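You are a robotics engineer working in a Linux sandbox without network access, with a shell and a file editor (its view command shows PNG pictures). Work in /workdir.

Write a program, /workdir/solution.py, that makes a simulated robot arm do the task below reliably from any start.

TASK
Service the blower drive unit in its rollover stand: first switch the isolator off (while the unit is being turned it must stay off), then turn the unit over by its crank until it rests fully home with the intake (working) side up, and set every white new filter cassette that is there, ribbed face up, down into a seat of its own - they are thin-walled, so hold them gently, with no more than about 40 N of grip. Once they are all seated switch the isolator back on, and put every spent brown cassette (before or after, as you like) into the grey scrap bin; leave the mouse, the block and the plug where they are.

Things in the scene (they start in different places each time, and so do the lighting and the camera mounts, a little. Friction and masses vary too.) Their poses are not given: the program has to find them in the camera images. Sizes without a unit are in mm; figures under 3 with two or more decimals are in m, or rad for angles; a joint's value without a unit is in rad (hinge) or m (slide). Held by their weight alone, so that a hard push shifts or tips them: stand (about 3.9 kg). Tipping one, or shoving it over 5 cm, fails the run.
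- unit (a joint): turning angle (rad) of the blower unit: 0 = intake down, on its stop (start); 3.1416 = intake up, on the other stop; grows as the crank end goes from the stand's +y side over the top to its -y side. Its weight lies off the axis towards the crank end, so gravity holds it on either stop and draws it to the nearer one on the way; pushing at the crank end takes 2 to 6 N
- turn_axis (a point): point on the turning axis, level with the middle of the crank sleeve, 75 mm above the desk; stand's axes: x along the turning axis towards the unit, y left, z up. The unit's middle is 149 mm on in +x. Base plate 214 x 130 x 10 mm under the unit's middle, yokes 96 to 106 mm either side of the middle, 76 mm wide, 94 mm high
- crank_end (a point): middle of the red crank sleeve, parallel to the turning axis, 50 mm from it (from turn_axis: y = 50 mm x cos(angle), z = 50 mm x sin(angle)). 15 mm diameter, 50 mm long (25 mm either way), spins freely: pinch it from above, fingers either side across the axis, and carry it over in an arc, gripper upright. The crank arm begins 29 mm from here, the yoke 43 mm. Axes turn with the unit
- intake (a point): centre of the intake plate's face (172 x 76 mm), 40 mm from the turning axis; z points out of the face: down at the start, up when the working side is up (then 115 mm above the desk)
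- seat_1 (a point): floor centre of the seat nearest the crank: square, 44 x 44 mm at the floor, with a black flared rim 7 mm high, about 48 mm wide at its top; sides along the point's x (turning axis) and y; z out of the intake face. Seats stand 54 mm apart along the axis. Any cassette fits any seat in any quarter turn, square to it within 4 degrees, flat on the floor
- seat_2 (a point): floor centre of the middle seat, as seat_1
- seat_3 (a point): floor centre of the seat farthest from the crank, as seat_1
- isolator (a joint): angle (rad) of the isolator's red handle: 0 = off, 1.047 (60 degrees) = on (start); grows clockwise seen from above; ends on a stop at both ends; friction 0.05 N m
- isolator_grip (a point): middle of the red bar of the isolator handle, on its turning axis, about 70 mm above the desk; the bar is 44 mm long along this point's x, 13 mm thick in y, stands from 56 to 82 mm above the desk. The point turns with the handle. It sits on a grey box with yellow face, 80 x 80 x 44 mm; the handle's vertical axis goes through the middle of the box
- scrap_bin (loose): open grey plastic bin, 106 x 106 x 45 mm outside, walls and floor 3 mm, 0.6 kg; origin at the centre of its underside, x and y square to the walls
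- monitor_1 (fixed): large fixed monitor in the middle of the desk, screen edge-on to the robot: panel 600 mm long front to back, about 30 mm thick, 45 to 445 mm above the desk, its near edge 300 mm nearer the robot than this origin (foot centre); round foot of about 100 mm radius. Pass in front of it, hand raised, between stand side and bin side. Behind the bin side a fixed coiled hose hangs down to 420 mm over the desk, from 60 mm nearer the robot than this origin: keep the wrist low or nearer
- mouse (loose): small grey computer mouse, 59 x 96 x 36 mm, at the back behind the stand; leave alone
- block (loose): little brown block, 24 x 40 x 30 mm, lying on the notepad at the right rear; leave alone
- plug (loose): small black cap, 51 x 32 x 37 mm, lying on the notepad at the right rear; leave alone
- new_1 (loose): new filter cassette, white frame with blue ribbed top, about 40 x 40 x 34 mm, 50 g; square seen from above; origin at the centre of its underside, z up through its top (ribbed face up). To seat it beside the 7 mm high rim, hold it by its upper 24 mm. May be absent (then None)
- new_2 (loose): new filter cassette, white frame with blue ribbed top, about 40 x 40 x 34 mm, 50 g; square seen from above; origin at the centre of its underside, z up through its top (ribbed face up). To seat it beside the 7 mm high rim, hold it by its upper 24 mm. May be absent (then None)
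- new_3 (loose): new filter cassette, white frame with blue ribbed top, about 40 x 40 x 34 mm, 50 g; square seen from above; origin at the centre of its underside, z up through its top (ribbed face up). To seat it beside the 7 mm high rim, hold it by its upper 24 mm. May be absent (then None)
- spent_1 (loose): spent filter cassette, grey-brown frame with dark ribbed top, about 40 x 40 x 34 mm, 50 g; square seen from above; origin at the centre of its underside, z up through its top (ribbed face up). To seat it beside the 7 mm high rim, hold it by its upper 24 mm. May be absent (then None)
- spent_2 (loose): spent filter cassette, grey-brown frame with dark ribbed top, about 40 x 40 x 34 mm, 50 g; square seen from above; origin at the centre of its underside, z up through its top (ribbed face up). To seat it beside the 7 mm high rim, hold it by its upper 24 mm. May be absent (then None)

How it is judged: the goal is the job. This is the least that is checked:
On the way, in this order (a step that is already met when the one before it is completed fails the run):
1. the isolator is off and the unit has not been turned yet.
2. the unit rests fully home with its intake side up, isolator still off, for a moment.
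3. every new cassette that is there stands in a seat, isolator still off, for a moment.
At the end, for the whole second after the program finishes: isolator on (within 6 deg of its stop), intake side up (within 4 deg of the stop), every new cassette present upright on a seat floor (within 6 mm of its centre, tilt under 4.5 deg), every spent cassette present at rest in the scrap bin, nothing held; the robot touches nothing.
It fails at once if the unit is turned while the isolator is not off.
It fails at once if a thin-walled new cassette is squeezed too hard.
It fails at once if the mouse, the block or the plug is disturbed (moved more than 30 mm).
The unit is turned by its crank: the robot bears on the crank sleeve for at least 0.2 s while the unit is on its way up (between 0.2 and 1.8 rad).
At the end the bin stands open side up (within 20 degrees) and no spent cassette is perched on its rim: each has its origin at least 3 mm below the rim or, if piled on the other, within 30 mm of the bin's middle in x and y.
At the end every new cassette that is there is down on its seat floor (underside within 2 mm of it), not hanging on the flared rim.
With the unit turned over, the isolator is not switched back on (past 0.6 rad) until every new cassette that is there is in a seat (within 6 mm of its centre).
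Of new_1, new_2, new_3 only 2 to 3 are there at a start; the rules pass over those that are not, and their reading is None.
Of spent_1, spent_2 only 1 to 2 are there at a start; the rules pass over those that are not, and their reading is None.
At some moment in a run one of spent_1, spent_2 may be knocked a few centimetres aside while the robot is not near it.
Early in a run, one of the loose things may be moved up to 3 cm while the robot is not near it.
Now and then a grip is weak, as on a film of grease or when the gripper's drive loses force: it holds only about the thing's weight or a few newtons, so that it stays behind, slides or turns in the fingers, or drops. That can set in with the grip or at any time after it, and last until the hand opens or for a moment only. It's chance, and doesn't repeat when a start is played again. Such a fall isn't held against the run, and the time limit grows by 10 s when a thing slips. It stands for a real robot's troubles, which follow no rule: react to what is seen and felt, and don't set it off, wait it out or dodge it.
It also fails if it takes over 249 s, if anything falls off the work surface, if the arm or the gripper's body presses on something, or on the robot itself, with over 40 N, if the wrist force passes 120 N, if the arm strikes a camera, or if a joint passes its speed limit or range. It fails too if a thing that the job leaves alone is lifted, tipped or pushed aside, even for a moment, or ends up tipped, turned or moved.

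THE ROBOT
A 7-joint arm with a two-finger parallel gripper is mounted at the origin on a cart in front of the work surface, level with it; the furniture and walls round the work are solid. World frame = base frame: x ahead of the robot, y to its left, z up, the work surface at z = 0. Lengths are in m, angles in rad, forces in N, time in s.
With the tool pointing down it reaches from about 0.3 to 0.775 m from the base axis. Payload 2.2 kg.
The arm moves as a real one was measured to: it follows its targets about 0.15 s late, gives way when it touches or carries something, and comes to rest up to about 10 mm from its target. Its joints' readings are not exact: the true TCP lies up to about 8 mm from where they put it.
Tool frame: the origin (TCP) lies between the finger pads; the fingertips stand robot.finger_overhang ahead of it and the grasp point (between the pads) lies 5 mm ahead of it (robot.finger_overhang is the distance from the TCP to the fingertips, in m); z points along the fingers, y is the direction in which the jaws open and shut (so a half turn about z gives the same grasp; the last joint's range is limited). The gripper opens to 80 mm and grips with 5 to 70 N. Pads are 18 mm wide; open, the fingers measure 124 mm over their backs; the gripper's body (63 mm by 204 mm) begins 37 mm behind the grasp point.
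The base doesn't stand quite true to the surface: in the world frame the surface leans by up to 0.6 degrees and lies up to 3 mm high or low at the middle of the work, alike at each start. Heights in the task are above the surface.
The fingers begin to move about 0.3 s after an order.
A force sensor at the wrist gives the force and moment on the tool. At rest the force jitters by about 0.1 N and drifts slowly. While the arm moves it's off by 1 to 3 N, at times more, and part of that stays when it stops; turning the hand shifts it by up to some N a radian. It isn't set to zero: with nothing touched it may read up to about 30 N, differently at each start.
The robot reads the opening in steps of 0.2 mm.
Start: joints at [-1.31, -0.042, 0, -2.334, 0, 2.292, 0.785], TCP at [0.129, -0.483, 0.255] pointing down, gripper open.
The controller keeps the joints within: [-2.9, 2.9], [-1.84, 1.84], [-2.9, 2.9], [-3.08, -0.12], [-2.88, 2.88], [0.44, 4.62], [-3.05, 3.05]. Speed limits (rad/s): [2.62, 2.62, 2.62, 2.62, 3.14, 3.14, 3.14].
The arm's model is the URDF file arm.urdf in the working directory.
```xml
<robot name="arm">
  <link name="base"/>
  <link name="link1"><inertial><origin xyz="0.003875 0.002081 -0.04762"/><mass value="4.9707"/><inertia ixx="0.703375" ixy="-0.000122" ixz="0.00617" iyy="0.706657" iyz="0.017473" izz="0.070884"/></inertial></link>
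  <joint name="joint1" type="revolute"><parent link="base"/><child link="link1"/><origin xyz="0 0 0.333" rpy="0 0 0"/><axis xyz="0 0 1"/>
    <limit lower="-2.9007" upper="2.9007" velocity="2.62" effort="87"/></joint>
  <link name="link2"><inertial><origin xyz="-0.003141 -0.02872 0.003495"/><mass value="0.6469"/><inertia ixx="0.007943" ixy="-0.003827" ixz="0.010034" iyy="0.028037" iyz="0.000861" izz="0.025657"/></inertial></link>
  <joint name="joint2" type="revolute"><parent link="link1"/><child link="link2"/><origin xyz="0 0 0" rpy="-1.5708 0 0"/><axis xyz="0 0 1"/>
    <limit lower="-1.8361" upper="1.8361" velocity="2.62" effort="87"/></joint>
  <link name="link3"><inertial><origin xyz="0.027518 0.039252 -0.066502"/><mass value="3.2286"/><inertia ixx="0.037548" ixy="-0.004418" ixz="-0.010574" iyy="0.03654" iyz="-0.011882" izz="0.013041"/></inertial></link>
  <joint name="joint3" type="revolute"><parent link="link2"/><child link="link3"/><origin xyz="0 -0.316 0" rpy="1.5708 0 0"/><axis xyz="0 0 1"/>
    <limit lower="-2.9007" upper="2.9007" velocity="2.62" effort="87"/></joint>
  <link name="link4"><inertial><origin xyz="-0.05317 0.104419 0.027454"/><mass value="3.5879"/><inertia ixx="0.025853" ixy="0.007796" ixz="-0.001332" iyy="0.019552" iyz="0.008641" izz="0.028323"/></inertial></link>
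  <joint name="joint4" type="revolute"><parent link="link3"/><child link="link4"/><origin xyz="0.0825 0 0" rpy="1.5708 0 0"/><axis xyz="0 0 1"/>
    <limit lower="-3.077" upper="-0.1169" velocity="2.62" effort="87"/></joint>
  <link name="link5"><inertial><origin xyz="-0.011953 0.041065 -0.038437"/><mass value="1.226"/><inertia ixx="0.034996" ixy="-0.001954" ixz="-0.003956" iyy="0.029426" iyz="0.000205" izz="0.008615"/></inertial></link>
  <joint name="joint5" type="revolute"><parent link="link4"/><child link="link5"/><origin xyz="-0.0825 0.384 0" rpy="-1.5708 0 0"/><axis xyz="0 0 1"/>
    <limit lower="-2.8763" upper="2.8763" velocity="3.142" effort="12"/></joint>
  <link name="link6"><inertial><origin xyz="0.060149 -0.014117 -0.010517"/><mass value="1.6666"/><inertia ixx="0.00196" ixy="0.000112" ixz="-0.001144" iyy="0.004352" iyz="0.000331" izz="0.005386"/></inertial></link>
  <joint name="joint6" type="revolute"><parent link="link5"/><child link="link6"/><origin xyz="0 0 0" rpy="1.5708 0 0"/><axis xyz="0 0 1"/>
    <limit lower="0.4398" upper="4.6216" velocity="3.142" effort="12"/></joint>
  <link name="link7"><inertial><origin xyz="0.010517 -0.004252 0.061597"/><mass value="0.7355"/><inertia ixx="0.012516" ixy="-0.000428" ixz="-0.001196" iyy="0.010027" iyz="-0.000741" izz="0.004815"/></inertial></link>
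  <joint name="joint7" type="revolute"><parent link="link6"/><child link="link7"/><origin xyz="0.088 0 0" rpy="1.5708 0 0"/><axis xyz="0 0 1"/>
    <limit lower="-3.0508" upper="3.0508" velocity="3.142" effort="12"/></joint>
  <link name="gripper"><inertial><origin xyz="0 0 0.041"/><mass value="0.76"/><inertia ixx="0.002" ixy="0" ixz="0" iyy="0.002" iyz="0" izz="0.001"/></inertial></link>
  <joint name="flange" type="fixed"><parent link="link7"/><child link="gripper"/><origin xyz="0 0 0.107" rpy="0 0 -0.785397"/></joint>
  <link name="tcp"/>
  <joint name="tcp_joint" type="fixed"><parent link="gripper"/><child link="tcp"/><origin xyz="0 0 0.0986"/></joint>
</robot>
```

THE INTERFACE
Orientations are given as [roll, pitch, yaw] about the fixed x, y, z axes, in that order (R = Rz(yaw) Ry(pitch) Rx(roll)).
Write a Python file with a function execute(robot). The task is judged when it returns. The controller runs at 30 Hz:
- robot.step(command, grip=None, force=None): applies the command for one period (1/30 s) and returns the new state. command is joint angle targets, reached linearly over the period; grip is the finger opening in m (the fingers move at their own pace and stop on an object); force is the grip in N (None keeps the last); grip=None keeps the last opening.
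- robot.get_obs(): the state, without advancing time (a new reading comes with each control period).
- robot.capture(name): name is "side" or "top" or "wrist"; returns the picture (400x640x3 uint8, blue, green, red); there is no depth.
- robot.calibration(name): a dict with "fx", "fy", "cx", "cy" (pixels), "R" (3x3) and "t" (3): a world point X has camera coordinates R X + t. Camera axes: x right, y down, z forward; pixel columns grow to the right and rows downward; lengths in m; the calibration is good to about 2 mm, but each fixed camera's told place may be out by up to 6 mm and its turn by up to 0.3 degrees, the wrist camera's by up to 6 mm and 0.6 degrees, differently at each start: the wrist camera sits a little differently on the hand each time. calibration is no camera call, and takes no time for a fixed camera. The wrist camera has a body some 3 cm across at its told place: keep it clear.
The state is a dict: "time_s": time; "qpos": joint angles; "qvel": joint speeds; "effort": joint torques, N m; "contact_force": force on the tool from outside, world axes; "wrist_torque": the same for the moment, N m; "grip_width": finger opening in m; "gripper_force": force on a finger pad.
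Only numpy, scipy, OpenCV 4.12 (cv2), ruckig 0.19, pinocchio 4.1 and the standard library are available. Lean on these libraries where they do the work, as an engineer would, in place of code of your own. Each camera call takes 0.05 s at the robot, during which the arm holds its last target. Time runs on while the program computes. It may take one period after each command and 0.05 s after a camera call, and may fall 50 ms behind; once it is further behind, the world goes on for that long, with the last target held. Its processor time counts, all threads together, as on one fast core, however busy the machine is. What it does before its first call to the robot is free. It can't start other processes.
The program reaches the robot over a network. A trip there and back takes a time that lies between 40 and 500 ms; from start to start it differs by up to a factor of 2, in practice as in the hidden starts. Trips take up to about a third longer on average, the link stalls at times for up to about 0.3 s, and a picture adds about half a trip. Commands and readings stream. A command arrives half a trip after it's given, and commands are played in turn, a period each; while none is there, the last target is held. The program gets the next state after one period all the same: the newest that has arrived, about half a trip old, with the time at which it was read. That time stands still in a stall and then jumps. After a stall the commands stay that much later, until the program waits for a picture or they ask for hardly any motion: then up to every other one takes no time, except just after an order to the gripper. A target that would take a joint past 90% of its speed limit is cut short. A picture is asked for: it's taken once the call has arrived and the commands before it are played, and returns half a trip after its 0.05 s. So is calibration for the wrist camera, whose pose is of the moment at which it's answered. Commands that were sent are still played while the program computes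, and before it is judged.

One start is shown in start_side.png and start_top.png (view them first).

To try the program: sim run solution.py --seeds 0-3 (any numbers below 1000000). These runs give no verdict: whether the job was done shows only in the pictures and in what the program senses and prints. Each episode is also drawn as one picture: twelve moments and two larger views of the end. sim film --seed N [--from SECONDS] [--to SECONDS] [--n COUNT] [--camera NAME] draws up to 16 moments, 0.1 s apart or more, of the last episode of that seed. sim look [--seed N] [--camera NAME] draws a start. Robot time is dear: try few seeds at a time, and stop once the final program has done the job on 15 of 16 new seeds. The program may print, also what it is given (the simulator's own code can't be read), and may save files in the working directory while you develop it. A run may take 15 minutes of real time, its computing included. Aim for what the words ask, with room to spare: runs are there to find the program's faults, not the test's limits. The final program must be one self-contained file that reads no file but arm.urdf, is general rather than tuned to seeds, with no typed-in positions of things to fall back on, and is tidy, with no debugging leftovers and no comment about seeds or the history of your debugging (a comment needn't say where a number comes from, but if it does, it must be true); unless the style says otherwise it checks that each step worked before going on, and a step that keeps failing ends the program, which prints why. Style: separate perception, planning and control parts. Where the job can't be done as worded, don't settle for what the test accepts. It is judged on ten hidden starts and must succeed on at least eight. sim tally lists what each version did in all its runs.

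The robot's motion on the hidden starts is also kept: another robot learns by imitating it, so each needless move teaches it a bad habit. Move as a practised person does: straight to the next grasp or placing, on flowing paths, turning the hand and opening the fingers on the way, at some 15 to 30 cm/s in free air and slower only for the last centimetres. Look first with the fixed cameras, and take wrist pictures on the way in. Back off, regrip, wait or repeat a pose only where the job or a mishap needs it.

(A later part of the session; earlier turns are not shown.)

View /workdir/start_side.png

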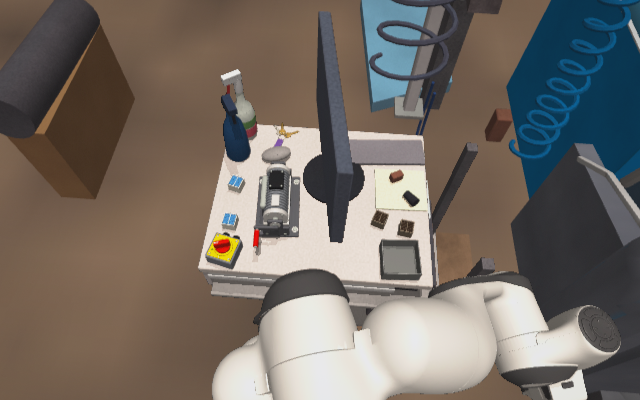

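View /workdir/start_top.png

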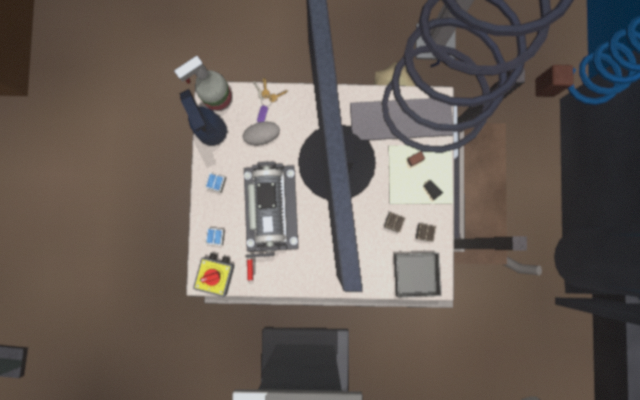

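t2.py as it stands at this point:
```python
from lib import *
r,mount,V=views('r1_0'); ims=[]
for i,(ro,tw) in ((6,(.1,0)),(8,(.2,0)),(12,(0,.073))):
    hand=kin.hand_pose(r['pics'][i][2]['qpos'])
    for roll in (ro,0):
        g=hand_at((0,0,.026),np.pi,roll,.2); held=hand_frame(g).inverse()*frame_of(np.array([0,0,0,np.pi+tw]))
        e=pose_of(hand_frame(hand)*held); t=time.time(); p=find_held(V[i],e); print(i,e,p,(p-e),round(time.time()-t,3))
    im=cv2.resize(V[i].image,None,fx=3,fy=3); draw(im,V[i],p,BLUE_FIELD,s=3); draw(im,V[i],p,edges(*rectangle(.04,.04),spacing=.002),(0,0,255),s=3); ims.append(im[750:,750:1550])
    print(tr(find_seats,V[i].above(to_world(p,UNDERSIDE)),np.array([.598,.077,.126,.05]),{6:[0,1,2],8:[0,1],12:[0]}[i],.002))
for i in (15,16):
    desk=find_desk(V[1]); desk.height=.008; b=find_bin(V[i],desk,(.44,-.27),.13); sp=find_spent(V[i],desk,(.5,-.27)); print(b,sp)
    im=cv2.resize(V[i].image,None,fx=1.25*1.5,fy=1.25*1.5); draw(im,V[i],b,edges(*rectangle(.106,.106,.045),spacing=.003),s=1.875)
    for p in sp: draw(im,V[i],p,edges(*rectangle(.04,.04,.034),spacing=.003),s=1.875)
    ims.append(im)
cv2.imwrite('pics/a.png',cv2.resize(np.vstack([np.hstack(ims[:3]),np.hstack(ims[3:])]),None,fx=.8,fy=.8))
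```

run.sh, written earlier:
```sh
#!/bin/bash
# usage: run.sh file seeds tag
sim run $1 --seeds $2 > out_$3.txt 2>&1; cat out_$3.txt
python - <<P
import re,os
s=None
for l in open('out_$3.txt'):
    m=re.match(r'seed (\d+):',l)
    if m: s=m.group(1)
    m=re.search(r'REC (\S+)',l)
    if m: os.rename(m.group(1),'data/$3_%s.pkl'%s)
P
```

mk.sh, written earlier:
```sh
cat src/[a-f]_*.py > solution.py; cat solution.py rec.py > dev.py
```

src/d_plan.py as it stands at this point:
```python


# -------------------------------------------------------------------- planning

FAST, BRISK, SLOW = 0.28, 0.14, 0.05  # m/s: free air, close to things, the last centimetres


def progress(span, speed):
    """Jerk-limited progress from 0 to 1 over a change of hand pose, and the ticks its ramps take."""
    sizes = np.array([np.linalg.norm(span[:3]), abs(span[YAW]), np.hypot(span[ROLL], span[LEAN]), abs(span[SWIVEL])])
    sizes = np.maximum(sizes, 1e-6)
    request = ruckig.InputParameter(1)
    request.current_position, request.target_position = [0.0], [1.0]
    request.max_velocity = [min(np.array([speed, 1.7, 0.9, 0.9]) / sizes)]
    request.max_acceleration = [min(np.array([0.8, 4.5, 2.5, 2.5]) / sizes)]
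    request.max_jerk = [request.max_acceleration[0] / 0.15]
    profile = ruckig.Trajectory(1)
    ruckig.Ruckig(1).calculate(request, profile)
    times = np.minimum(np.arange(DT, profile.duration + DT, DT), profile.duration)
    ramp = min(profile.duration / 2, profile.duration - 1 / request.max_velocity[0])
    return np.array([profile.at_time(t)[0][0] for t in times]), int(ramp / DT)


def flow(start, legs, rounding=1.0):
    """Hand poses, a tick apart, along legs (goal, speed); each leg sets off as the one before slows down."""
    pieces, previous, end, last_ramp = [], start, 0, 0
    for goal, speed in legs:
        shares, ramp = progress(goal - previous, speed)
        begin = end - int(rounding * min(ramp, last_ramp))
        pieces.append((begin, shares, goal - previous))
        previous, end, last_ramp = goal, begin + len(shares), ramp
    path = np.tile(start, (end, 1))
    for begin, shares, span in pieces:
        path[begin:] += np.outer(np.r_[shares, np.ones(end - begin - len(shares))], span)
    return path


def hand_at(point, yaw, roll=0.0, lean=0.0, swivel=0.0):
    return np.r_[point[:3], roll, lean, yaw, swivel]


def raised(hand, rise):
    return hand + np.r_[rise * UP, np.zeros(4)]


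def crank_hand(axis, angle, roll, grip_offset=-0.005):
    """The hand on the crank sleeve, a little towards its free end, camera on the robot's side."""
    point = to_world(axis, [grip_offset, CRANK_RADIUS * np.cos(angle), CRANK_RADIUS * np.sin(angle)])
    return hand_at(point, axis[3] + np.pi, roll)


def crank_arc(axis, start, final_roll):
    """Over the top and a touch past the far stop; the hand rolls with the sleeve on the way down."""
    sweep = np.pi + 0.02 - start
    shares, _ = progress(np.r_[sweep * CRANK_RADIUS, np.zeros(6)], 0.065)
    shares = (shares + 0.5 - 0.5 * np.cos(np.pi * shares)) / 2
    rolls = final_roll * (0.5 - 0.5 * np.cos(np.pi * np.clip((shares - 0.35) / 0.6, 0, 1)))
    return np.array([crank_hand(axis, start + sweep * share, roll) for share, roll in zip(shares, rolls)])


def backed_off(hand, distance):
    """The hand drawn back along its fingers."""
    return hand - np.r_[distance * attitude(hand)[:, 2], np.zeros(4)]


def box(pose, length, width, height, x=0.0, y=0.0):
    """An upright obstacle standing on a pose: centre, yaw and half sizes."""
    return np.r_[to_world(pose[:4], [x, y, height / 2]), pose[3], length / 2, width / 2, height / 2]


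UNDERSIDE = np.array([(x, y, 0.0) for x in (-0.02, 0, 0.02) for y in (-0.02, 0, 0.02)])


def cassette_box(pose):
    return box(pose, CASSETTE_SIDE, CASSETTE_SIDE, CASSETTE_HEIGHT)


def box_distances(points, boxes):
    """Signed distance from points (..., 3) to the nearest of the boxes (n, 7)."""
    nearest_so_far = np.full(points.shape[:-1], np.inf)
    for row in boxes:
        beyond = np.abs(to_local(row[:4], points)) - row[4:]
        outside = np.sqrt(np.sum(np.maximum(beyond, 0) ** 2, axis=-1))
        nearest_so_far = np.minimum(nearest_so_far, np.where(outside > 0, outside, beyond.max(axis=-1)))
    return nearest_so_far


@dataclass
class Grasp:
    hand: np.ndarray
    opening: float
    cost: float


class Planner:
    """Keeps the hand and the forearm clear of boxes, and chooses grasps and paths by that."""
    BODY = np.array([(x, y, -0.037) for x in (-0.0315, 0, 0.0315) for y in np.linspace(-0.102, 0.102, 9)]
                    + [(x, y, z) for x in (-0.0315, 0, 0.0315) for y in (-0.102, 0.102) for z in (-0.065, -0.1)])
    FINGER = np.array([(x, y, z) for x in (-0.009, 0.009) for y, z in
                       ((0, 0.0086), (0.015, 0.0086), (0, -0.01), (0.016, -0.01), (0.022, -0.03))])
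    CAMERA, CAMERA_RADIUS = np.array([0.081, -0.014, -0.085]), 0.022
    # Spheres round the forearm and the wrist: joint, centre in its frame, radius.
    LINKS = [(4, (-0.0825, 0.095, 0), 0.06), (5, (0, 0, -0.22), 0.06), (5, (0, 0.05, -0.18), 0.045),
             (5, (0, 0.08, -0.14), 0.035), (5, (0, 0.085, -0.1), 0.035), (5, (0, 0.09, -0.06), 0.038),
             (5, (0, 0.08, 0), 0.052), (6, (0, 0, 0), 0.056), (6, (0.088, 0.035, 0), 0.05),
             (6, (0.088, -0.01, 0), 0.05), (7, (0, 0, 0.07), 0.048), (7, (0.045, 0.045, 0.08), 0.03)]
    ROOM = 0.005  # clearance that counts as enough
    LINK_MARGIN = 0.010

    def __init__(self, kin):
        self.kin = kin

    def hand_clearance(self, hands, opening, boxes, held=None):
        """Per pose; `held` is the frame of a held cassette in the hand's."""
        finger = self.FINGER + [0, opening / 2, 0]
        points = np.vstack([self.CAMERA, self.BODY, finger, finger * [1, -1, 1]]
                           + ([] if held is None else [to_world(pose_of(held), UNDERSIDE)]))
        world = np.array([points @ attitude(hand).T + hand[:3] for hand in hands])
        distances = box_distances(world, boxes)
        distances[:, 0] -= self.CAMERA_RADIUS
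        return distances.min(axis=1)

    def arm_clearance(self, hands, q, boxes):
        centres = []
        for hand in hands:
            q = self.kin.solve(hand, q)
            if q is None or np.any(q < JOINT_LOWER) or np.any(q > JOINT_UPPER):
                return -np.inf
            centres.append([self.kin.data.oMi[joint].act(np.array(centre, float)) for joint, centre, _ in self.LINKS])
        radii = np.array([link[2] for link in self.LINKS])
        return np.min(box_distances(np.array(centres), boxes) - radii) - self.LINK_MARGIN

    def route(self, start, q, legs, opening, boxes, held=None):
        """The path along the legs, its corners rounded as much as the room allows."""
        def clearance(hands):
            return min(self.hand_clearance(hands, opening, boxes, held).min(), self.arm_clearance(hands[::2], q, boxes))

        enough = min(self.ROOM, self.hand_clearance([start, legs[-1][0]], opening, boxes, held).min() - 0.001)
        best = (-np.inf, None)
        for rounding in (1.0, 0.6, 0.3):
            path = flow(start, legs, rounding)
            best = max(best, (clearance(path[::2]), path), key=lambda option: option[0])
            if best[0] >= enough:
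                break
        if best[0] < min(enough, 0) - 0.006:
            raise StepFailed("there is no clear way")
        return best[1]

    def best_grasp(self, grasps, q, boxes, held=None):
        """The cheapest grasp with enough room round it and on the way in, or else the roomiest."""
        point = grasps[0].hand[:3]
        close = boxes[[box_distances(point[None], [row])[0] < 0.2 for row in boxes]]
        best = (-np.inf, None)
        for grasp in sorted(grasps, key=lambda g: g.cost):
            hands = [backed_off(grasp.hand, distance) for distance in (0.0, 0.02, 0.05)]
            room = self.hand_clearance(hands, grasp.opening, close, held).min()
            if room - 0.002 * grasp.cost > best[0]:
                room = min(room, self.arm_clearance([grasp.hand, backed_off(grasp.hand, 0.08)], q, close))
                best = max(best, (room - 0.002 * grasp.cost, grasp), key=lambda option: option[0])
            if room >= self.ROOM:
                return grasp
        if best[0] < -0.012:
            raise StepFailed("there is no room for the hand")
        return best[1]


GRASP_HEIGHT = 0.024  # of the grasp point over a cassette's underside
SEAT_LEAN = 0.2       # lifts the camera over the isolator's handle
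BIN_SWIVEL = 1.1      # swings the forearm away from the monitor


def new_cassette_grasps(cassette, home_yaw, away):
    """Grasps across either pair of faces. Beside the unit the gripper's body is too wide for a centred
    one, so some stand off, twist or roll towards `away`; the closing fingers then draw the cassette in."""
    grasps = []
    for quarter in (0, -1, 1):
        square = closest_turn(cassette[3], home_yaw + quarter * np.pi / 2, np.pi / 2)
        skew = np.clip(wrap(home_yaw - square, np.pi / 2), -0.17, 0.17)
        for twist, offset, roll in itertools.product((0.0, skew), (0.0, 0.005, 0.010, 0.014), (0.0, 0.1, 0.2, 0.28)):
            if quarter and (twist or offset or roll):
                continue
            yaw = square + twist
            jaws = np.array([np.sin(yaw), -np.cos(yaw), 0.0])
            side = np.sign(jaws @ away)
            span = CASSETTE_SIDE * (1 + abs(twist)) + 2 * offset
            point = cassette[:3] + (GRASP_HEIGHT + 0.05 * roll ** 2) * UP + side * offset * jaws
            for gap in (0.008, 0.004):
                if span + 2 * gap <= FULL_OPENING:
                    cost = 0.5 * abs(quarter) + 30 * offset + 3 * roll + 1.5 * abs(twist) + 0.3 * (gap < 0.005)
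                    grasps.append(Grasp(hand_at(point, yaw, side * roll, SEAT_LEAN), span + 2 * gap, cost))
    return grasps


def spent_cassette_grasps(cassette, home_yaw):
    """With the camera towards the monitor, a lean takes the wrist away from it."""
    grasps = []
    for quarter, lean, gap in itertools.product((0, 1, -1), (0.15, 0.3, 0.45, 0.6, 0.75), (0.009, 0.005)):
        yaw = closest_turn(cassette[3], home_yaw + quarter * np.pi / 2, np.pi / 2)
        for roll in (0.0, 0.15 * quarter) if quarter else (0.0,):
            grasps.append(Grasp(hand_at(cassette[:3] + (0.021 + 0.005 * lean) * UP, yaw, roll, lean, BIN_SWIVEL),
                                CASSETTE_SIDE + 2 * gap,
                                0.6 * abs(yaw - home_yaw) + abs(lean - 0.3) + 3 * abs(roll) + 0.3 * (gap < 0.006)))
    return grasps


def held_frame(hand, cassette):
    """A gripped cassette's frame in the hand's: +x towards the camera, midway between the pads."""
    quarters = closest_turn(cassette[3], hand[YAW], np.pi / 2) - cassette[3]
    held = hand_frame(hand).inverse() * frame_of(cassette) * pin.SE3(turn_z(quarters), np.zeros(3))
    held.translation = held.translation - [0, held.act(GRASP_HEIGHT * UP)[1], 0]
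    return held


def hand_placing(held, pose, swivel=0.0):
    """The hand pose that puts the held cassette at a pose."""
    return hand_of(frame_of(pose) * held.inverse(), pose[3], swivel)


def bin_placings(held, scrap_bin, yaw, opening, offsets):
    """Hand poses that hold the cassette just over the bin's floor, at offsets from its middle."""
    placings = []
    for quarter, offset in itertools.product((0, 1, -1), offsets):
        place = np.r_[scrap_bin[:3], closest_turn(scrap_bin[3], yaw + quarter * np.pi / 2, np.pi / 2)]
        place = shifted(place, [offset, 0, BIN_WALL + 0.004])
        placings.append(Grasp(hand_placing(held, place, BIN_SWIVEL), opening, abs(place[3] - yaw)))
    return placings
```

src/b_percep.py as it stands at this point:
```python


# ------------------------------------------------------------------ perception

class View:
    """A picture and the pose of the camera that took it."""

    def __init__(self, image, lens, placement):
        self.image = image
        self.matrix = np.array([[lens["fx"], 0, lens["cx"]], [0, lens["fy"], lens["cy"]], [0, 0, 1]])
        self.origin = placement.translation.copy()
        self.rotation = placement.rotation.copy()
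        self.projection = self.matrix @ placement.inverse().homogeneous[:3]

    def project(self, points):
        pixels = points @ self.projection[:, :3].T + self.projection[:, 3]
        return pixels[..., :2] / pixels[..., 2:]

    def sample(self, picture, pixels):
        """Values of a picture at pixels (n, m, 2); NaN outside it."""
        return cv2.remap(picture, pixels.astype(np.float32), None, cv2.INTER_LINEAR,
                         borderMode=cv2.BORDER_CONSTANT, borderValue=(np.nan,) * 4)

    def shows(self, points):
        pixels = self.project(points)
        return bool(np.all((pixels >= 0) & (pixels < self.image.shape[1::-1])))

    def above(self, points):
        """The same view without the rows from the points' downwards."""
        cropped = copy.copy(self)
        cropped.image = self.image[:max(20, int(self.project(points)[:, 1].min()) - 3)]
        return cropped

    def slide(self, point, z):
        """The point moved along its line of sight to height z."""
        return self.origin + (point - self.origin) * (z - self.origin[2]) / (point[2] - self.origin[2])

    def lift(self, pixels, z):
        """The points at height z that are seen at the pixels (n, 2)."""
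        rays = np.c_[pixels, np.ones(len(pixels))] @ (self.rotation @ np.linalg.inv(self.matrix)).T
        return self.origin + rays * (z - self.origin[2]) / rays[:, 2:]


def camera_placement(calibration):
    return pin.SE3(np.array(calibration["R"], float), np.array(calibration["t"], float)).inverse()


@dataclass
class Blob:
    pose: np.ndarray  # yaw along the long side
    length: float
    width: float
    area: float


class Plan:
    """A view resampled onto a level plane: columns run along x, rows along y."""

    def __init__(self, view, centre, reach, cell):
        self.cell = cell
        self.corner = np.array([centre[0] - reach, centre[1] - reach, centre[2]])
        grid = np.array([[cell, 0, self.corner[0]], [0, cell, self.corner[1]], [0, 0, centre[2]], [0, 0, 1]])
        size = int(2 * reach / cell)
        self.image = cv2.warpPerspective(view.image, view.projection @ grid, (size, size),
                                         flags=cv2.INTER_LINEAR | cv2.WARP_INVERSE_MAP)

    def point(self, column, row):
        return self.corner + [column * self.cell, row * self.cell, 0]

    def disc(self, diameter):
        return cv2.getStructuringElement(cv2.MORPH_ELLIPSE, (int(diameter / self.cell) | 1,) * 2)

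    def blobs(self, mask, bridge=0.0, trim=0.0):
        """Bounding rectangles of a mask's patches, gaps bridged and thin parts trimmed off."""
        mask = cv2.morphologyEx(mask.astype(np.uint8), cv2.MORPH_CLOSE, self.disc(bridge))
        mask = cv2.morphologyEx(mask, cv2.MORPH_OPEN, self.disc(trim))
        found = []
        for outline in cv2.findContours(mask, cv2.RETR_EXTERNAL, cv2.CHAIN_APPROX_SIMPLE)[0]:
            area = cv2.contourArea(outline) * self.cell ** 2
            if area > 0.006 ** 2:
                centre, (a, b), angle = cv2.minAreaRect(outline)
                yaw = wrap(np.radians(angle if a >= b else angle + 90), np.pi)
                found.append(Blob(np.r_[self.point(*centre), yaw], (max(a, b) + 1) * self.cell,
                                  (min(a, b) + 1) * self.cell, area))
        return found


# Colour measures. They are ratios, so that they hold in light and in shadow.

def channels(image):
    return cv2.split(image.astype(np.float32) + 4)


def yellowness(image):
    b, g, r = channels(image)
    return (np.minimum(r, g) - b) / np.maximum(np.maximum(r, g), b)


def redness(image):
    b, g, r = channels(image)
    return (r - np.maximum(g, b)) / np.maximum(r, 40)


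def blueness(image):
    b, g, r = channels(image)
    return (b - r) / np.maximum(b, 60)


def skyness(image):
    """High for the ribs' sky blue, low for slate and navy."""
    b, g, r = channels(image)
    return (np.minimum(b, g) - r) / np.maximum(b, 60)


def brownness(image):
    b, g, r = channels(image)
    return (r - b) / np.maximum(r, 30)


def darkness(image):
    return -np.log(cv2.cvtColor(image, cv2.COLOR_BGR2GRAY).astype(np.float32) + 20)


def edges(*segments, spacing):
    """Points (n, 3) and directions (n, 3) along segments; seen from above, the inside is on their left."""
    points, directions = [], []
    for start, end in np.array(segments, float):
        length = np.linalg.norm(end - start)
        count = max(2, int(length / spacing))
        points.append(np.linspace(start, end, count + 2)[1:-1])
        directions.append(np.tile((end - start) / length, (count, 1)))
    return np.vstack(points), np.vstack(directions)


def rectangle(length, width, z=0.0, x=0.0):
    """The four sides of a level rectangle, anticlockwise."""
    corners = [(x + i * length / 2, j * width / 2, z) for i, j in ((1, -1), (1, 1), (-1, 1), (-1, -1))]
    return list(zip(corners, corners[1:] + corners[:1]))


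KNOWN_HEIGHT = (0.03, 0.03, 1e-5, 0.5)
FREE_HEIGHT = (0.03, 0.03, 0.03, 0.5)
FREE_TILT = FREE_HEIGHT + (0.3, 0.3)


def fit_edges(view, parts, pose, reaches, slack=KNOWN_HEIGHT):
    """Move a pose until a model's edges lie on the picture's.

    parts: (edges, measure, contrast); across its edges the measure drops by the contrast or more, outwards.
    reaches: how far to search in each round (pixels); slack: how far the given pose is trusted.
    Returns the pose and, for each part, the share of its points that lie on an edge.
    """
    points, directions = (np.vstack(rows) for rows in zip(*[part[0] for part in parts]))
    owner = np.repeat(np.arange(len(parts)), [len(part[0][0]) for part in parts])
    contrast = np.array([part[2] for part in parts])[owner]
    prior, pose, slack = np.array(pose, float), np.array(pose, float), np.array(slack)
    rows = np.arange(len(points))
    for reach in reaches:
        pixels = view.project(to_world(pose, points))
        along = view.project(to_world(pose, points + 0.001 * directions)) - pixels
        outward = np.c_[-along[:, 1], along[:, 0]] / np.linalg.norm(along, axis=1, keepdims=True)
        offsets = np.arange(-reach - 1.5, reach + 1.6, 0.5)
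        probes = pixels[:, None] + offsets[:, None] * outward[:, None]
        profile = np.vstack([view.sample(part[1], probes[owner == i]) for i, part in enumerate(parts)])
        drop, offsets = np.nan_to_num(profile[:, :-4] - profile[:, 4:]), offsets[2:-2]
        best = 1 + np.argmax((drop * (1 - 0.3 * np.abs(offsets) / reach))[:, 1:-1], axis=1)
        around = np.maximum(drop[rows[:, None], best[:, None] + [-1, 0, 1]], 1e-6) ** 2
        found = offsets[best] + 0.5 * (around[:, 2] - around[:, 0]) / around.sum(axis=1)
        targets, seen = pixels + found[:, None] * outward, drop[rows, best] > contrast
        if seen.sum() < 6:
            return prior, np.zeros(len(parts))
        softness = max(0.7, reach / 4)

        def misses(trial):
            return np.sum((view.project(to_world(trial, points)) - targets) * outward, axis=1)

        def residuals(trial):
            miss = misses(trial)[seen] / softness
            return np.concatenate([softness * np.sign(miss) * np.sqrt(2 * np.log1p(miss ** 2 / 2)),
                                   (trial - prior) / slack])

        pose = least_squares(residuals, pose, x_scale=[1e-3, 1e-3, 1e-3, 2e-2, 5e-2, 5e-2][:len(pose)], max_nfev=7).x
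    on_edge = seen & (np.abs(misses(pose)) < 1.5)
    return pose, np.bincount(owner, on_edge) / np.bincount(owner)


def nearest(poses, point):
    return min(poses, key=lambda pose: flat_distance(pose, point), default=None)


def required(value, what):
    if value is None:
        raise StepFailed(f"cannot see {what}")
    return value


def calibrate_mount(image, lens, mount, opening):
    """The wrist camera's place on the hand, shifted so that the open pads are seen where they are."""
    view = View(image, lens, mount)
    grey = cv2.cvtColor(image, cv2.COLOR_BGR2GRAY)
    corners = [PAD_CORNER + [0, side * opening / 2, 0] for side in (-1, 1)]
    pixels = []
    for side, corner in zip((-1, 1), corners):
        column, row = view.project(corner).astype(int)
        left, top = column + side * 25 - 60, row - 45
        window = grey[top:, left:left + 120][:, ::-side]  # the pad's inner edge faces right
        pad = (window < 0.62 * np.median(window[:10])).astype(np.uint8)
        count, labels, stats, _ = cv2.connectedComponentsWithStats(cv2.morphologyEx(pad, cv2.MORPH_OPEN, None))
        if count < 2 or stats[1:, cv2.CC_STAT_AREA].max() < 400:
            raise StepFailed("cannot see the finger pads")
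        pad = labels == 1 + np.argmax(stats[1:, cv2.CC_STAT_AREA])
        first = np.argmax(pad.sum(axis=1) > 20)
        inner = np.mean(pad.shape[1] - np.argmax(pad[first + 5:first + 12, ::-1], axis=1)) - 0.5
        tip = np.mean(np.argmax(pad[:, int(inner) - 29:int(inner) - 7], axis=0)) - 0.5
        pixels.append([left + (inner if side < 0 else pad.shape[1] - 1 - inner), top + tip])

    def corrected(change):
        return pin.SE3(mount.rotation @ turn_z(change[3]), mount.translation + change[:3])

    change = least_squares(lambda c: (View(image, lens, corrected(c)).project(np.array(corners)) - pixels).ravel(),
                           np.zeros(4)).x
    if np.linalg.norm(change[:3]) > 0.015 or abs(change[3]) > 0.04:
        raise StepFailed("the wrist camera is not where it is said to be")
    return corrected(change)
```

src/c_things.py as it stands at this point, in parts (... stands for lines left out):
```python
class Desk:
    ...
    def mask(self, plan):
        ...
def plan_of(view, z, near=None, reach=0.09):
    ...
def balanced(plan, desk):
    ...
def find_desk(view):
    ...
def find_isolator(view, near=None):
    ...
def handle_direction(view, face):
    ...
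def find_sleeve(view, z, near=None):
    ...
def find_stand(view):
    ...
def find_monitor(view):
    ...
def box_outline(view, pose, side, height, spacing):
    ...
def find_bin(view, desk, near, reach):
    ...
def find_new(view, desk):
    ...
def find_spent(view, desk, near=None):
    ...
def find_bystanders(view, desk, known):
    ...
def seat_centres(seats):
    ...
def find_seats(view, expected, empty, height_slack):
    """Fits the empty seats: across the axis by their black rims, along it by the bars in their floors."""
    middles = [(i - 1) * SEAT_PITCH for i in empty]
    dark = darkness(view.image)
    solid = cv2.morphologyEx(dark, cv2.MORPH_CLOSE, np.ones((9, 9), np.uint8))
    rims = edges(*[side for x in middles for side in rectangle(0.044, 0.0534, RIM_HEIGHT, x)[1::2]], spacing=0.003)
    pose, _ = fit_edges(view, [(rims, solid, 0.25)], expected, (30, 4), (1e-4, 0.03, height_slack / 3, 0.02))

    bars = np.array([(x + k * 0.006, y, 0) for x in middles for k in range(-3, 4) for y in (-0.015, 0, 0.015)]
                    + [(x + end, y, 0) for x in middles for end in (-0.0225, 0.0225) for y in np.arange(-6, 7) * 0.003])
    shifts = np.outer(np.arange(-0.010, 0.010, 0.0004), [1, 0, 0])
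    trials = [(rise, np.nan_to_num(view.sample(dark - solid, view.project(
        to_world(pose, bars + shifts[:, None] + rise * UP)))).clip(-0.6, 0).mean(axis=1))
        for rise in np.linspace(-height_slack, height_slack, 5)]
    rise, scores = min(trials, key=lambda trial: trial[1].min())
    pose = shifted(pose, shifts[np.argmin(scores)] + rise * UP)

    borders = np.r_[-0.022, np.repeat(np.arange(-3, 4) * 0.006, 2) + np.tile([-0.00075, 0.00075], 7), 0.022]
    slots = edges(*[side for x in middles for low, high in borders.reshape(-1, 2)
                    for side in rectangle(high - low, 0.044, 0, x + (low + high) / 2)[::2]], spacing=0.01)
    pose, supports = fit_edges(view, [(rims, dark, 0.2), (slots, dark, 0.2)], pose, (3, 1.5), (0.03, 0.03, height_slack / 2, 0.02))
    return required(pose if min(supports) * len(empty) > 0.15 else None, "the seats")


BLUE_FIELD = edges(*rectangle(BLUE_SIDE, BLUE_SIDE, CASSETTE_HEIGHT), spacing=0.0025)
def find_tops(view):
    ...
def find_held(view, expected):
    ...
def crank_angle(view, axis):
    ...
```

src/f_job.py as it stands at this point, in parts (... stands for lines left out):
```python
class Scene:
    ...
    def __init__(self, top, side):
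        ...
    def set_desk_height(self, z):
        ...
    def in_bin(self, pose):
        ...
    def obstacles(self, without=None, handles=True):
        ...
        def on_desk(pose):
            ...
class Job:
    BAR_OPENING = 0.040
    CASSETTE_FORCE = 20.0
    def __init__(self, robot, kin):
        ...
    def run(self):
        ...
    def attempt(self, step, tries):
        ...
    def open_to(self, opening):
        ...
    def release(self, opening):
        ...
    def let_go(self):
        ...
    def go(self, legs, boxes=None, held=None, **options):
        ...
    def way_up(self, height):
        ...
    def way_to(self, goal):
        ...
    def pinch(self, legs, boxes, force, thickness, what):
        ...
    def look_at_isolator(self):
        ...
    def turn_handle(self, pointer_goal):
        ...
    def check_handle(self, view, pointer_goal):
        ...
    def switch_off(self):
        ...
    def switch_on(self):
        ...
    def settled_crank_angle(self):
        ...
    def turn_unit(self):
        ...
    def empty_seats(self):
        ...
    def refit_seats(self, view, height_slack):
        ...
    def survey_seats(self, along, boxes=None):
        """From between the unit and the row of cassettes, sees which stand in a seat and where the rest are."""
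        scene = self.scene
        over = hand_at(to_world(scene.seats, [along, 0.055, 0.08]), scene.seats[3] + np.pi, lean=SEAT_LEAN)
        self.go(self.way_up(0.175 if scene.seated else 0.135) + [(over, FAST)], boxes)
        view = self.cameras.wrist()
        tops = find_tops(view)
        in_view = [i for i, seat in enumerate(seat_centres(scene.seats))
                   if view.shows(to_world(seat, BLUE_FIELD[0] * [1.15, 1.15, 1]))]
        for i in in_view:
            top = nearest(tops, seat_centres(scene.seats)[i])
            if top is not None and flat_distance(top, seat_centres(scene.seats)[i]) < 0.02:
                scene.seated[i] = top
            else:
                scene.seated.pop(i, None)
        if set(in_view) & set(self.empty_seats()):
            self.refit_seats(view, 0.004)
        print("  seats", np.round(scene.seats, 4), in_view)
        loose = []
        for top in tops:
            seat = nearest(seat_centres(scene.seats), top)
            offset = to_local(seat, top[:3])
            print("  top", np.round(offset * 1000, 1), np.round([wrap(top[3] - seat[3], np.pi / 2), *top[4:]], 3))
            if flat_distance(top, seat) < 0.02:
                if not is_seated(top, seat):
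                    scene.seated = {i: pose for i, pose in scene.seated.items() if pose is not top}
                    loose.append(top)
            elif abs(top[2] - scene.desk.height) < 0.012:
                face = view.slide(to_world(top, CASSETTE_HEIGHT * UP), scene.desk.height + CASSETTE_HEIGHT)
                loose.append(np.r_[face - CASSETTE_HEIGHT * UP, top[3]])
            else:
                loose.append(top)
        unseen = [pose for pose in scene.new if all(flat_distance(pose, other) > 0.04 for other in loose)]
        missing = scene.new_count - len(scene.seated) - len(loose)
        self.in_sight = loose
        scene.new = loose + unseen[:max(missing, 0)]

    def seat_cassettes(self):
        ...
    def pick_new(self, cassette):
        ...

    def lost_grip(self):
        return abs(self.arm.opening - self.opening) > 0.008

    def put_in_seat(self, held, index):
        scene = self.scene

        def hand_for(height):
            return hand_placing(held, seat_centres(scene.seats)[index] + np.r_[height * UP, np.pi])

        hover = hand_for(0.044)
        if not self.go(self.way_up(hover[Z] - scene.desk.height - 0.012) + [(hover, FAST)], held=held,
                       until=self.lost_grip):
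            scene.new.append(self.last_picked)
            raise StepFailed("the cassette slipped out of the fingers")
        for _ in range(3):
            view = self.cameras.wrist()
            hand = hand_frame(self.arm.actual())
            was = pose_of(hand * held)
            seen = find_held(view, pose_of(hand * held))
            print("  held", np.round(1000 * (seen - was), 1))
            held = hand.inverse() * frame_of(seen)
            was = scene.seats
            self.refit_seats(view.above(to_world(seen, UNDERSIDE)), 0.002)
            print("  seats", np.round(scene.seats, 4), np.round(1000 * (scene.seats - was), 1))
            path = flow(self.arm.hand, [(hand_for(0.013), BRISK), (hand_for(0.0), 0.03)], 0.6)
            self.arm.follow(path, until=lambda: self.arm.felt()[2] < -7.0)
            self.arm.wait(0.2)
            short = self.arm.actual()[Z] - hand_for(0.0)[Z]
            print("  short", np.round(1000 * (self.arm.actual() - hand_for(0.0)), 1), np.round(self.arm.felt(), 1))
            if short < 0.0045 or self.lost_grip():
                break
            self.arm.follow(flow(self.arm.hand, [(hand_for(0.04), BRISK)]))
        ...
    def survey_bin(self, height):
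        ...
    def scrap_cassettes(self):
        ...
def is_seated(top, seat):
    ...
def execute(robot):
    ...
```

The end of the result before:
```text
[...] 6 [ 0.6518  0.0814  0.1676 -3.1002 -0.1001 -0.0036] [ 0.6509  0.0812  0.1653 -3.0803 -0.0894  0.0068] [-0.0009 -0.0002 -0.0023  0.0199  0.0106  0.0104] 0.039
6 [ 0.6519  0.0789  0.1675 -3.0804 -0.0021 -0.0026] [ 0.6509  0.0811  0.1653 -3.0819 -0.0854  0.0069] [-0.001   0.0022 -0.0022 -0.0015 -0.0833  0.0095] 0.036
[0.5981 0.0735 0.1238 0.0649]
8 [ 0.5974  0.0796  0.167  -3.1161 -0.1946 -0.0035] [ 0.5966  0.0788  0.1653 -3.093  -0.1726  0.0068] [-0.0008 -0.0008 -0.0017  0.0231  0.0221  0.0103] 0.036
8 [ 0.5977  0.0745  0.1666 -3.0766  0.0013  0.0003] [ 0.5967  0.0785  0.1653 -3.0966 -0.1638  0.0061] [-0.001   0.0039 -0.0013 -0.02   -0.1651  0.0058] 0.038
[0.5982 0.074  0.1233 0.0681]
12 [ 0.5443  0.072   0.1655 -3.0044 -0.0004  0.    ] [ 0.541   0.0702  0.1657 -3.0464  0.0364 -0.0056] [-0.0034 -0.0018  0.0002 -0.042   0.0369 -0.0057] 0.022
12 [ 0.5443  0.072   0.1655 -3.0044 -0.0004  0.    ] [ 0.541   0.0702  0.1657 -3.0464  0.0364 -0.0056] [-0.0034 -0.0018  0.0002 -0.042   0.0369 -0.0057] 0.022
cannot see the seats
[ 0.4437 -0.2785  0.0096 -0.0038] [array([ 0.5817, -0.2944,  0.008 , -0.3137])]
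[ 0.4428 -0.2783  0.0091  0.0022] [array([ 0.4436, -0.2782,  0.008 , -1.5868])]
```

```bash
cd /workdir; python - <<'E'
def rep(a,b):
    global s
    assert a in s,a
    s=s.replace(a,b)
s=open('src/d_plan.py').read()
rep("(0.0, 0.15 * quarter)","(0.0, -0.15 * quarter)")
open('src/d_plan.py','w').write(s)
s=open('src/b_percep.py').read()
rep('''        pixels = self.project(points)
        return bool(np.all((pixels >= 0) & (pixels < self.image.shape[1::-1])))''','''        pixels = self.project(points)
        return np.all((pixels >= 0) & (pixels < self.image.shape[1::-1]), axis=-1)''')
open('src/b_percep.py','w').write(s)
s=open('src/c_things.py').read()
rep('''    return required(pose if min(supports) * len(empty) > 0.15 else None, "the seats")''','''    visible = [view.shows(to_world(pose, part[0])).mean() for part in (rims, slots)]
    return required(pose if np.all(supports > 0.4 * np.array(visible)) else None, "the seats")''')
open('src/c_things.py','w').write(s)
s=open('src/f_job.py').read()
rep("[1.15, 1.15, 1]))]","[1.15, 1.15, 1])).all()]")
rep('''        def hand_for(height):
            return hand_placing(held, seat_centres(scene.seats)[index] + np.r_[height * UP, np.pi])

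        hover = hand_for(0.044)''','''        def hand_for(height, beyond=0.0):
            return hand_placing(held, shifted(seat_centres(scene.seats)[index], [beyond, 0, height]) + [0, 0, 0, np.pi])

        hover = hand_for(0.046, beyond=0.008)  # a little beyond the seat, so that the camera sees into it''')
rep("[(hand_for(0.04), BRISK)]","[(hand_for(0.046, beyond=0.008), BRISK)]")
open('src/f_job.py','w').write(s)
E
python t2.py | sed -n '3p;6p;9p'; sh mk.sh; ./run.sh dev.py 1-4 r2
```

```text
[0.5981 0.0735 0.1238 0.0649]
[0.5982 0.074  0.1233 0.0681]
[0.5981 0.0791 0.1239 0.0645]
seed 1: ran (75.81 s, 0.52 s of it while the program computed)
  peaks (forces smoothed over 0.04 s; joint_speed as a share of its limit): {'wrist_N': 14.81, 'joint_speed': 0.68}
  printed:
      seats [0.6056 0.0752 0.1257 0.09  ] [1, 2]
      top [  24.7  123.8 -114.9] [-0.308 -0.011  0.003]
      top [  -5.5  147.  -117.6] [-0.19  -0.013  0.011]
      grasp [0.673 0.211 0.037 0.2   0.2   3.094 0.   ] [0.0002 0.005  0.026 ] 0.073 [-0.00233748]
      held [-1.8  0.  -0.3 19.5  3.2  7.4]
      seats [0.6038 0.0756 0.1267 0.0988] [-1.9  0.4  1.   8.7]
      short [-0.1  0.1 -1.  -1.5 -0.2 -0.6 -0. ] [-0.   0.3  0.3]
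      seats [0.6117 0.0759 0.1255 0.0897] [0, 1]
      top [-6.8 -1.4 -0.6] [ 0.008 -0.017 -0.015]
      top [ -11.2  147.2 -117.4] [-0.192 -0.024  0.005]
    23.8 s, seat_cassettes: the cassette does not stand in its seat
      grasp [ 0.605  0.074  0.149 -0.     0.2    3.239  0.   ] [0.    0.    0.024] 0.056 [0.01314397]
      held [ -1.4   0.1  -0.5  -0.5 -14.4  -4.5]
      seats [0.6056 0.0745 0.1232 0.0947] [-6.2 -1.4 -2.3  5. ]
      short [-0.4  0.4  0.5 -0.8 -0.2  0.3  0.2] [ 0.4  0.2 -0.8]
      seats [0.6116 0.0759 0.1256 0.0899] [0, 1]
      top [-5.6 -0.8 -0.2] [ 0.003 -0.003 -0.01 ]
      top [ -11.6  147.6 -118.1] [-0.191 -0.013  0.002]
    29.7 s, seat_cassettes: the cassette does not stand in its seat
      grasp [ 0.606  0.075  0.149 -0.     0.2    3.234  0.   ] [0.    0.    0.024] 0.056 [0.01361004]
      held [-0.8 -0.4 -1.3 -2.6  8.3  0.1]
      seats [0.6055 0.0747 0.1234 0.095 ] [-6.1 -1.2 -2.2  5. ]
      short [-0.  -0.1  1.   0.2 -1.7 -0.6 -0.3] [ 0.4 -0.  -1.5]
      seats [0.6057 0.0754 0.1256 0.0895] [0, 1]
      top [ 0.7 -1.1 -0.2] [ 0.004 -0.007 -0.012]
      top [  -5.4  147.2 -117.6] [-0.19  -0.022  0.006]
      grasp [0.533 0.216 0.035 0.    0.2   3.211 0.   ] [0.    0.    0.024] 0.063 [0.00556422]
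      held [-1.4 -1.  -1.4 55.7 19.6  4.8]
      seats [0.6059 0.0762 0.1227 0.1004] [ 0.2  0.8 -2.9 10.9]
      short [ 0.   0.6  1.8  0.1 -1.4 -1.9  3.3] [ 1.6  0.1 -3.6]
      seats [0.6059 0.0762 0.1227 0.1004] [0]
      top [1.4 0.3 2.5] [ 0.005 -0.005 -0.013]
      bin [ 0.4515 -0.2899  0.0098 -0.088 ] [[0.5764, -0.2311, 0.0098, -0.1813], [0.5368, -0.2683, 0.0098, -1.192], [0.6499, -0.327, 0.0098, 0.7429]]
      grasp [ 0.576 -0.231  0.032  0.     0.3    1.389  1.1  ] 0.057999999999999996 [0.00545279] 0.048114737768423246
      place [ 4.530e-01 -2.680e-01  4.000e-02  1.000e-03  2.950e-01  1.483e+00
      1.100e+00] [0.007]
      bin [ 0.4514 -0.2902  0.0086 -0.0915] [[0.454, -0.267, 0.0086, -0.0939], [0.5371, -0.2686, 0.0086, -1.1956], [0.6508, -0.3297, 0.0086, 0.8324]]
      grasp [ 0.537 -0.269  0.03   0.     0.15   0.375  1.1  ] 0.057999999999999996 [0.00803073] 0.052951057271827646
      place [ 0.449 -0.312  0.038 -0.002  0.148  1.481  1.1  ] [0.00580135]
      bin [ 0.4512 -0.2904  0.0082 -0.0913] [[0.651, -0.3298, 0.0082, 0.8325]]
      grasp [ 0.651 -0.33   0.031  0.     0.3    0.833  1.1  ] 0.057999999999999996 [0.00560343] 0.06242149092961748
    67.7 s, scrap_cassettes: the fingers shut to 28 mm on a spent cassette
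      bin [ 0.4512 -0.2904  0.008  -0.0898] [[0.6437, -0.3249, 0.008, 0.8933]]
      grasp [ 0.644 -0.325  0.03   0.     0.3    0.893  1.1  ] 0.057999999999999996 [0.01162443] 0.06295675219564029
    72.1 s, scrap_cassettes: the fingers shut to 28 mm on a spent cassette
      bin [ 0.4509 -0.2907  0.0087 -0.0916] []
      count 0
    REC data/run387858648760.pkl
seed 2: ran (57.08 s, 0.47 s of it while the program computed)
  peaks (forces smoothed over 0.04 s; joint_speed as a share of its limit): {'wrist_N': 15.4, 'joint_speed': 0.53}
  printed:
      seats [0.5981 0.0726 0.1254 0.0604] [1, 2]
      top [  28.5  130.2 -114.9] [ 0.069 -0.017 -0.006]
      top [  10.8  133.2 -116.9] [-0.076 -0.005  0.003]
      top [  -2.4  139.1 -116.9] [ 0.014 -0.006 -0.014]
      grasp [0.672 0.218 0.035 0.1   0.2   3.202 0.   ] [-0.0006  0.01    0.0245] 0.079 [0.00504405]
      held [  0.6  -2.   -1.5 -39.2  80.8  11.1]
      seats [0.5979 0.0721 0.1244 0.0624] [-0.2 -0.5 -1.1  2. ]
      short [-0.3 -0.3  0.   0.  -0.6 -0.1  0.4] [-0.1  0.1  0. ]
      seats [0.598  0.0723 0.124  0.0589] [1, 2]
      top [ 0.6 -1.   0.8] [-0.003 -0.005 -0.016]
      top [  11.5  133.6 -116.3] [-0.076 -0.017 -0.   ]
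      top [  -2.2  139.2 -116. ] [ 0.015 -0.007 -0.011]
      grasp [0.6   0.216 0.034 0.1   0.2   3.201 0.   ] [-0.0006  0.01    0.0245] 0.079 [0.00737105]
      held [ -2.7  -3.1   3.9  91.  107.5   4.6]
      seats [0.5982 0.073  0.1239 0.0669] [ 0.1  0.7 -0.2  8. ]
      short [-0.  -0.1  0.5  0.2 -0.7 -0.1 -0.5] [ 0.1 -0.2 -0.5]
      seats [0.5981 0.0725 0.1234 0.0614] [0, 1]
      top [ 111.3  -81.1 -191.9] [-0.086 -0.124  0.131]
      top [1.7 0.1 1.5] [ 0.014 -0.006 -0.023]
      top [  -2.3  140.  -115.6] [ 0.014 -0.001 -0.013]
    31.9 s, seat_cassettes: there is no room for the hand
      seats [0.5981 0.0725 0.1234 0.0614] [1, 2]
      top [ 0.6 -1.3  1.7] [-0.005 -0.004 -0.019]
      top [ 1.5 -0.5  1. ] [ 0.011 -0.008 -0.016]
      top [  -1.8  138.7 -114.7] [ 0.012 -0.012 -0.015]
      grasp [0.533 0.218 0.032 0.    0.2   3.215 0.   ] [-0.0007  0.01    0.024 ] 0.076 [0.00896446]
      held [-1.8 -0.2  0.6  5.1 -3.5  6.9]
      seats [0.5986 0.0731 0.1219 0.0659] [ 0.5  0.6 -1.4  4.5]
      short [ 0.2  0.9  2.  -0.3 -1.   1.3  0.4] [ 0.1  0.8 -1.1]
      seats [0.5986 0.0731 0.1219 0.0659] [0]
      top [1.8 0.3 2.8] [-0.006 -0.005 -0.017]
      bin [ 0.4542 -0.3042  0.0089  0.0568] [[0.6006, -0.2636, 0.0089, 0.3311]]
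      grasp [ 0.601 -0.264  0.031  0.     0.3    1.902  1.1  ] 0.057999999999999996 [0.0090841] 0.06382781771224569
      place [ 0.454 -0.304  0.039 -0.     0.299  1.628  1.1  ] [0.007]
      bin [ 0.4536 -0.3077  0.0087  0.0632] [[0.4551, -0.3044, 0.0087, -1.4635]]
    REC data/run371816588386.pkl
seed 3: ran (54.99 s, 0.32 s of it while the program computed)
  peaks (forces smoothed over 0.04 s; joint_speed as a share of its limit): {'wrist_N': 14.79, 'joint_speed': 0.7}
  printed:
      seats [0.609  0.0705 0.1256 0.0535] [1, 2]
      top [  15.4  130.1 -115.5] [ 0.169 -0.02  -0.009]
      top [ -12.5  148.  -118.1] [ 0.014 -0.011 -0.014]
      grasp [0.668 0.214 0.037 0.2   0.2   3.364 0.   ] [-0.0022  0.0098  0.026 ] 0.076 [0.00563183]
      held [-0.9  0.   0.7 39.2 13.6  5.1]
      seats [0.6091 0.071  0.1235 0.0612] [ 0.1  0.5 -2.1  7.7]
      short [-0.1  0.1  1.  -1.1 -1.1 -1.   0.8] [ 0.9 -0.3 -2.4]
      seats [0.6088 0.0706 0.1252 0.0546] [0, 1]
      top [ 1.2 -0.9  0.4] [ 0.005 -0.013 -0.012]
      top [ -12.2  148.4 -117.5] [ 0.014 -0.006 -0.022]
      grasp [0.534 0.214 0.034 0.    0.2   3.21  0.   ] [0.    0.    0.024] 0.056 [0.0072323]
    26.6 s, seat_cassettes: the cassette slipped out of the fingers
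      seats [0.6092 0.0708 0.1246 0.0608] [0]
      top [ -11.2  144.9 -116.7] [ 0.036 -0.011 -0.018]
      grasp [0.534 0.216 0.034 0.    0.2   3.238 0.   ] [-0.0005  0.005   0.024 ] 0.066 [0.00874278]
      held [-1.5 -0.1 -0.7 -0.2  2.1  7.7]
      seats [0.6091 0.0711 0.1222 0.0653] [-0.   0.2 -2.5  4.5]
      short [ 0.3 -0.5  1.9  0.1 -2.1 -0.4  0.3] [ 0.5  0.2 -1.7]
      seats [0.6091 0.0711 0.1222 0.0653] [0]
      top [ 1.3 -1.3  3.4] [-0.004 -0.012 -0.011]
      bin [ 0.4405 -0.3041  0.012   0.0668] [[0.5737, -0.225, 0.012, 0.107], [0.5359, -0.2672, 0.012, -0.6115]]
      grasp [ 0.574 -0.225  0.034  0.     0.3    0.107  1.1  ] 0.057999999999999996 [0.00681587] 0.017726312042056686
      place [ 0.463 -0.303  0.042 -0.003  0.298  0.067  1.1  ] [0.007]
      bin [ 0.4417 -0.3053  0.0161  0.0687] [[0.533, -0.268, 0.0161, -0.6037], [0.4653, -0.3056, 0.0161, -1.5533], [0.3885, -0.3599, 0.0161, -1.5708]]
    51.7 s, scrap_cassettes: the cassette is not in the bin
    52.6 s, scrap_cassettes: cannot see the scrap bin
    52.9 s, scrap_cassettes: cannot see the scrap bin
    53.1 s, scrap_cassettes: cannot see the scrap bin
    53.3 s, scrap_cassettes: cannot see the scrap bin
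    53.6 s, scrap_cassettes: cannot see the scrap bin
    Stopped: scrap_cassettes keeps failing: cannot see the scrap bin
    REC data/run368776848722.pkl
seed 4: ran (60.36 s, 0.28 s of it while the program computed)
  peaks (forces smoothed over 0.04 s; joint_speed as a share of its limit): {'wrist_N': 14.9, 'joint_speed': 0.56}
  printed:
      seats [0.603  0.0749 0.1257 0.0211] [1, 2]
      top [   8.9  153.3 -116.1] [-0.22  -0.008  0.002]
      top [   3.6  145.5 -117.5] [-0.29  -0.008 -0.001]
      top [  -4.1  144.1 -118. ] [-0.042 -0.012  0.006]
      grasp [0.662 0.229 0.035 0.    0.2   2.943 0.   ] [0.    0.    0.024] 0.048 [0.00568906]
    19.2 s, seat_cassettes: the cassette slipped out of the fingers
      seats [0.6031 0.0752 0.1257 0.0231] [0, 1]
      top [   8.8  151.3 -115.6] [-0.209 -0.012  0.002]
      top [   3.8  145.1 -117. ] [-0.291 -0.013  0.001]
      top [  -4.   144.4 -118.4] [-0.046 -0.013  0.002]
      grasp [0.662 0.233 0.035 0.    0.2   3.126 0.   ] [0.0001 0.005  0.024 ] 0.073 [0.0137834]
      held [ -2.    0.   -2.1 179.3 -14.5  -6.2]
      seats [0.6026 0.0741 0.1239 0.0279] [-0.5 -1.1 -1.9  4.8]
      short [-0.3  0.1  0.9 -0.1 -0.8  0.1  0.8] [0.4 0.  0.3]
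      seats [0.6028 0.0745 0.124  0.0196] [1, 2]
      top [ 1.  -1.   1.1] [ 0.001 -0.009 -0.013]
      top [   3.9  145.7 -116.5] [-0.291 -0.009 -0.001]
      top [  -3.6  148.5 -122.8] [-0.055 -0.044 -0.054]
      grasp [0.605 0.225 0.034 0.1   0.2   2.87  0.   ] [0.0013 0.0048 0.0245] 0.066 [0.00671471]
      held [-3.9 -0.1  0.5 18.4  3.2  2.2]
      seats [0.6029 0.0751 0.1232 0.0271] [ 0.1  0.5 -0.8  7.5]
      short [-0.2  0.1  1.1 -0.7 -0.6  0.   1. ] [-0.6  0.4  0.5]
      seats [0.6029 0.0747 0.1233 0.0225] [0, 1]
      top [ 1.3 -0.5  1.9] [-0.    -0.005 -0.011]
      top [  -3.9  144.8 -115.6] [-0.044 -0.012  0.005]
      grasp [0.541 0.223 0.032 0.    0.2   3.12  0.   ] [0.0001 0.005  0.024 ] 0.066 [0.00764303]
      held [-2.6 -0.1  0.7  4.8  0.3  5.4]
      seats [0.6033 0.0756 0.1219 0.0287] [ 0.4  0.9 -1.4  6.2]
      short [ 0.3  0.7  2.1  0.1 -2.4  1.8  0.4] [ 0.3 -0.  -1.9]
      seats [0.6033 0.0756 0.1219 0.0287] [0]
      top [ 2.2 -0.4  2.5] [-0.002 -0.015 -0.022]
      bin [ 0.4403 -0.281   0.0089 -0.031 ] [[0.5737, -0.321, 0.0089, 0.0153]]
      grasp [ 0.574 -0.321  0.031  0.     0.3    1.586  1.1  ] 0.057999999999999996 [0.00863088] 0.06824812312167376
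      place [ 4.40e-01 -2.81e-01  3.90e-02  1.00e-03  2.98e-01  1.54e+00  1.10e+00] [0.007]
      bin [ 0.4393 -0.2806  0.0091 -0.0237] [[0.4395, -0.2842, 0.0091, -0.0099]]
    REC data/run379130541137.pkl
seed 1 drawn, picture: /workdir/pics/film_16_1.png
seed 2 drawn, picture: /workdir/pics/film_16_2.png
seed 3 drawn, picture: /workdir/pics/film_16_3.png
seed 4 drawn, picture: /workdir/pics/film_16_4.png
4 run
```

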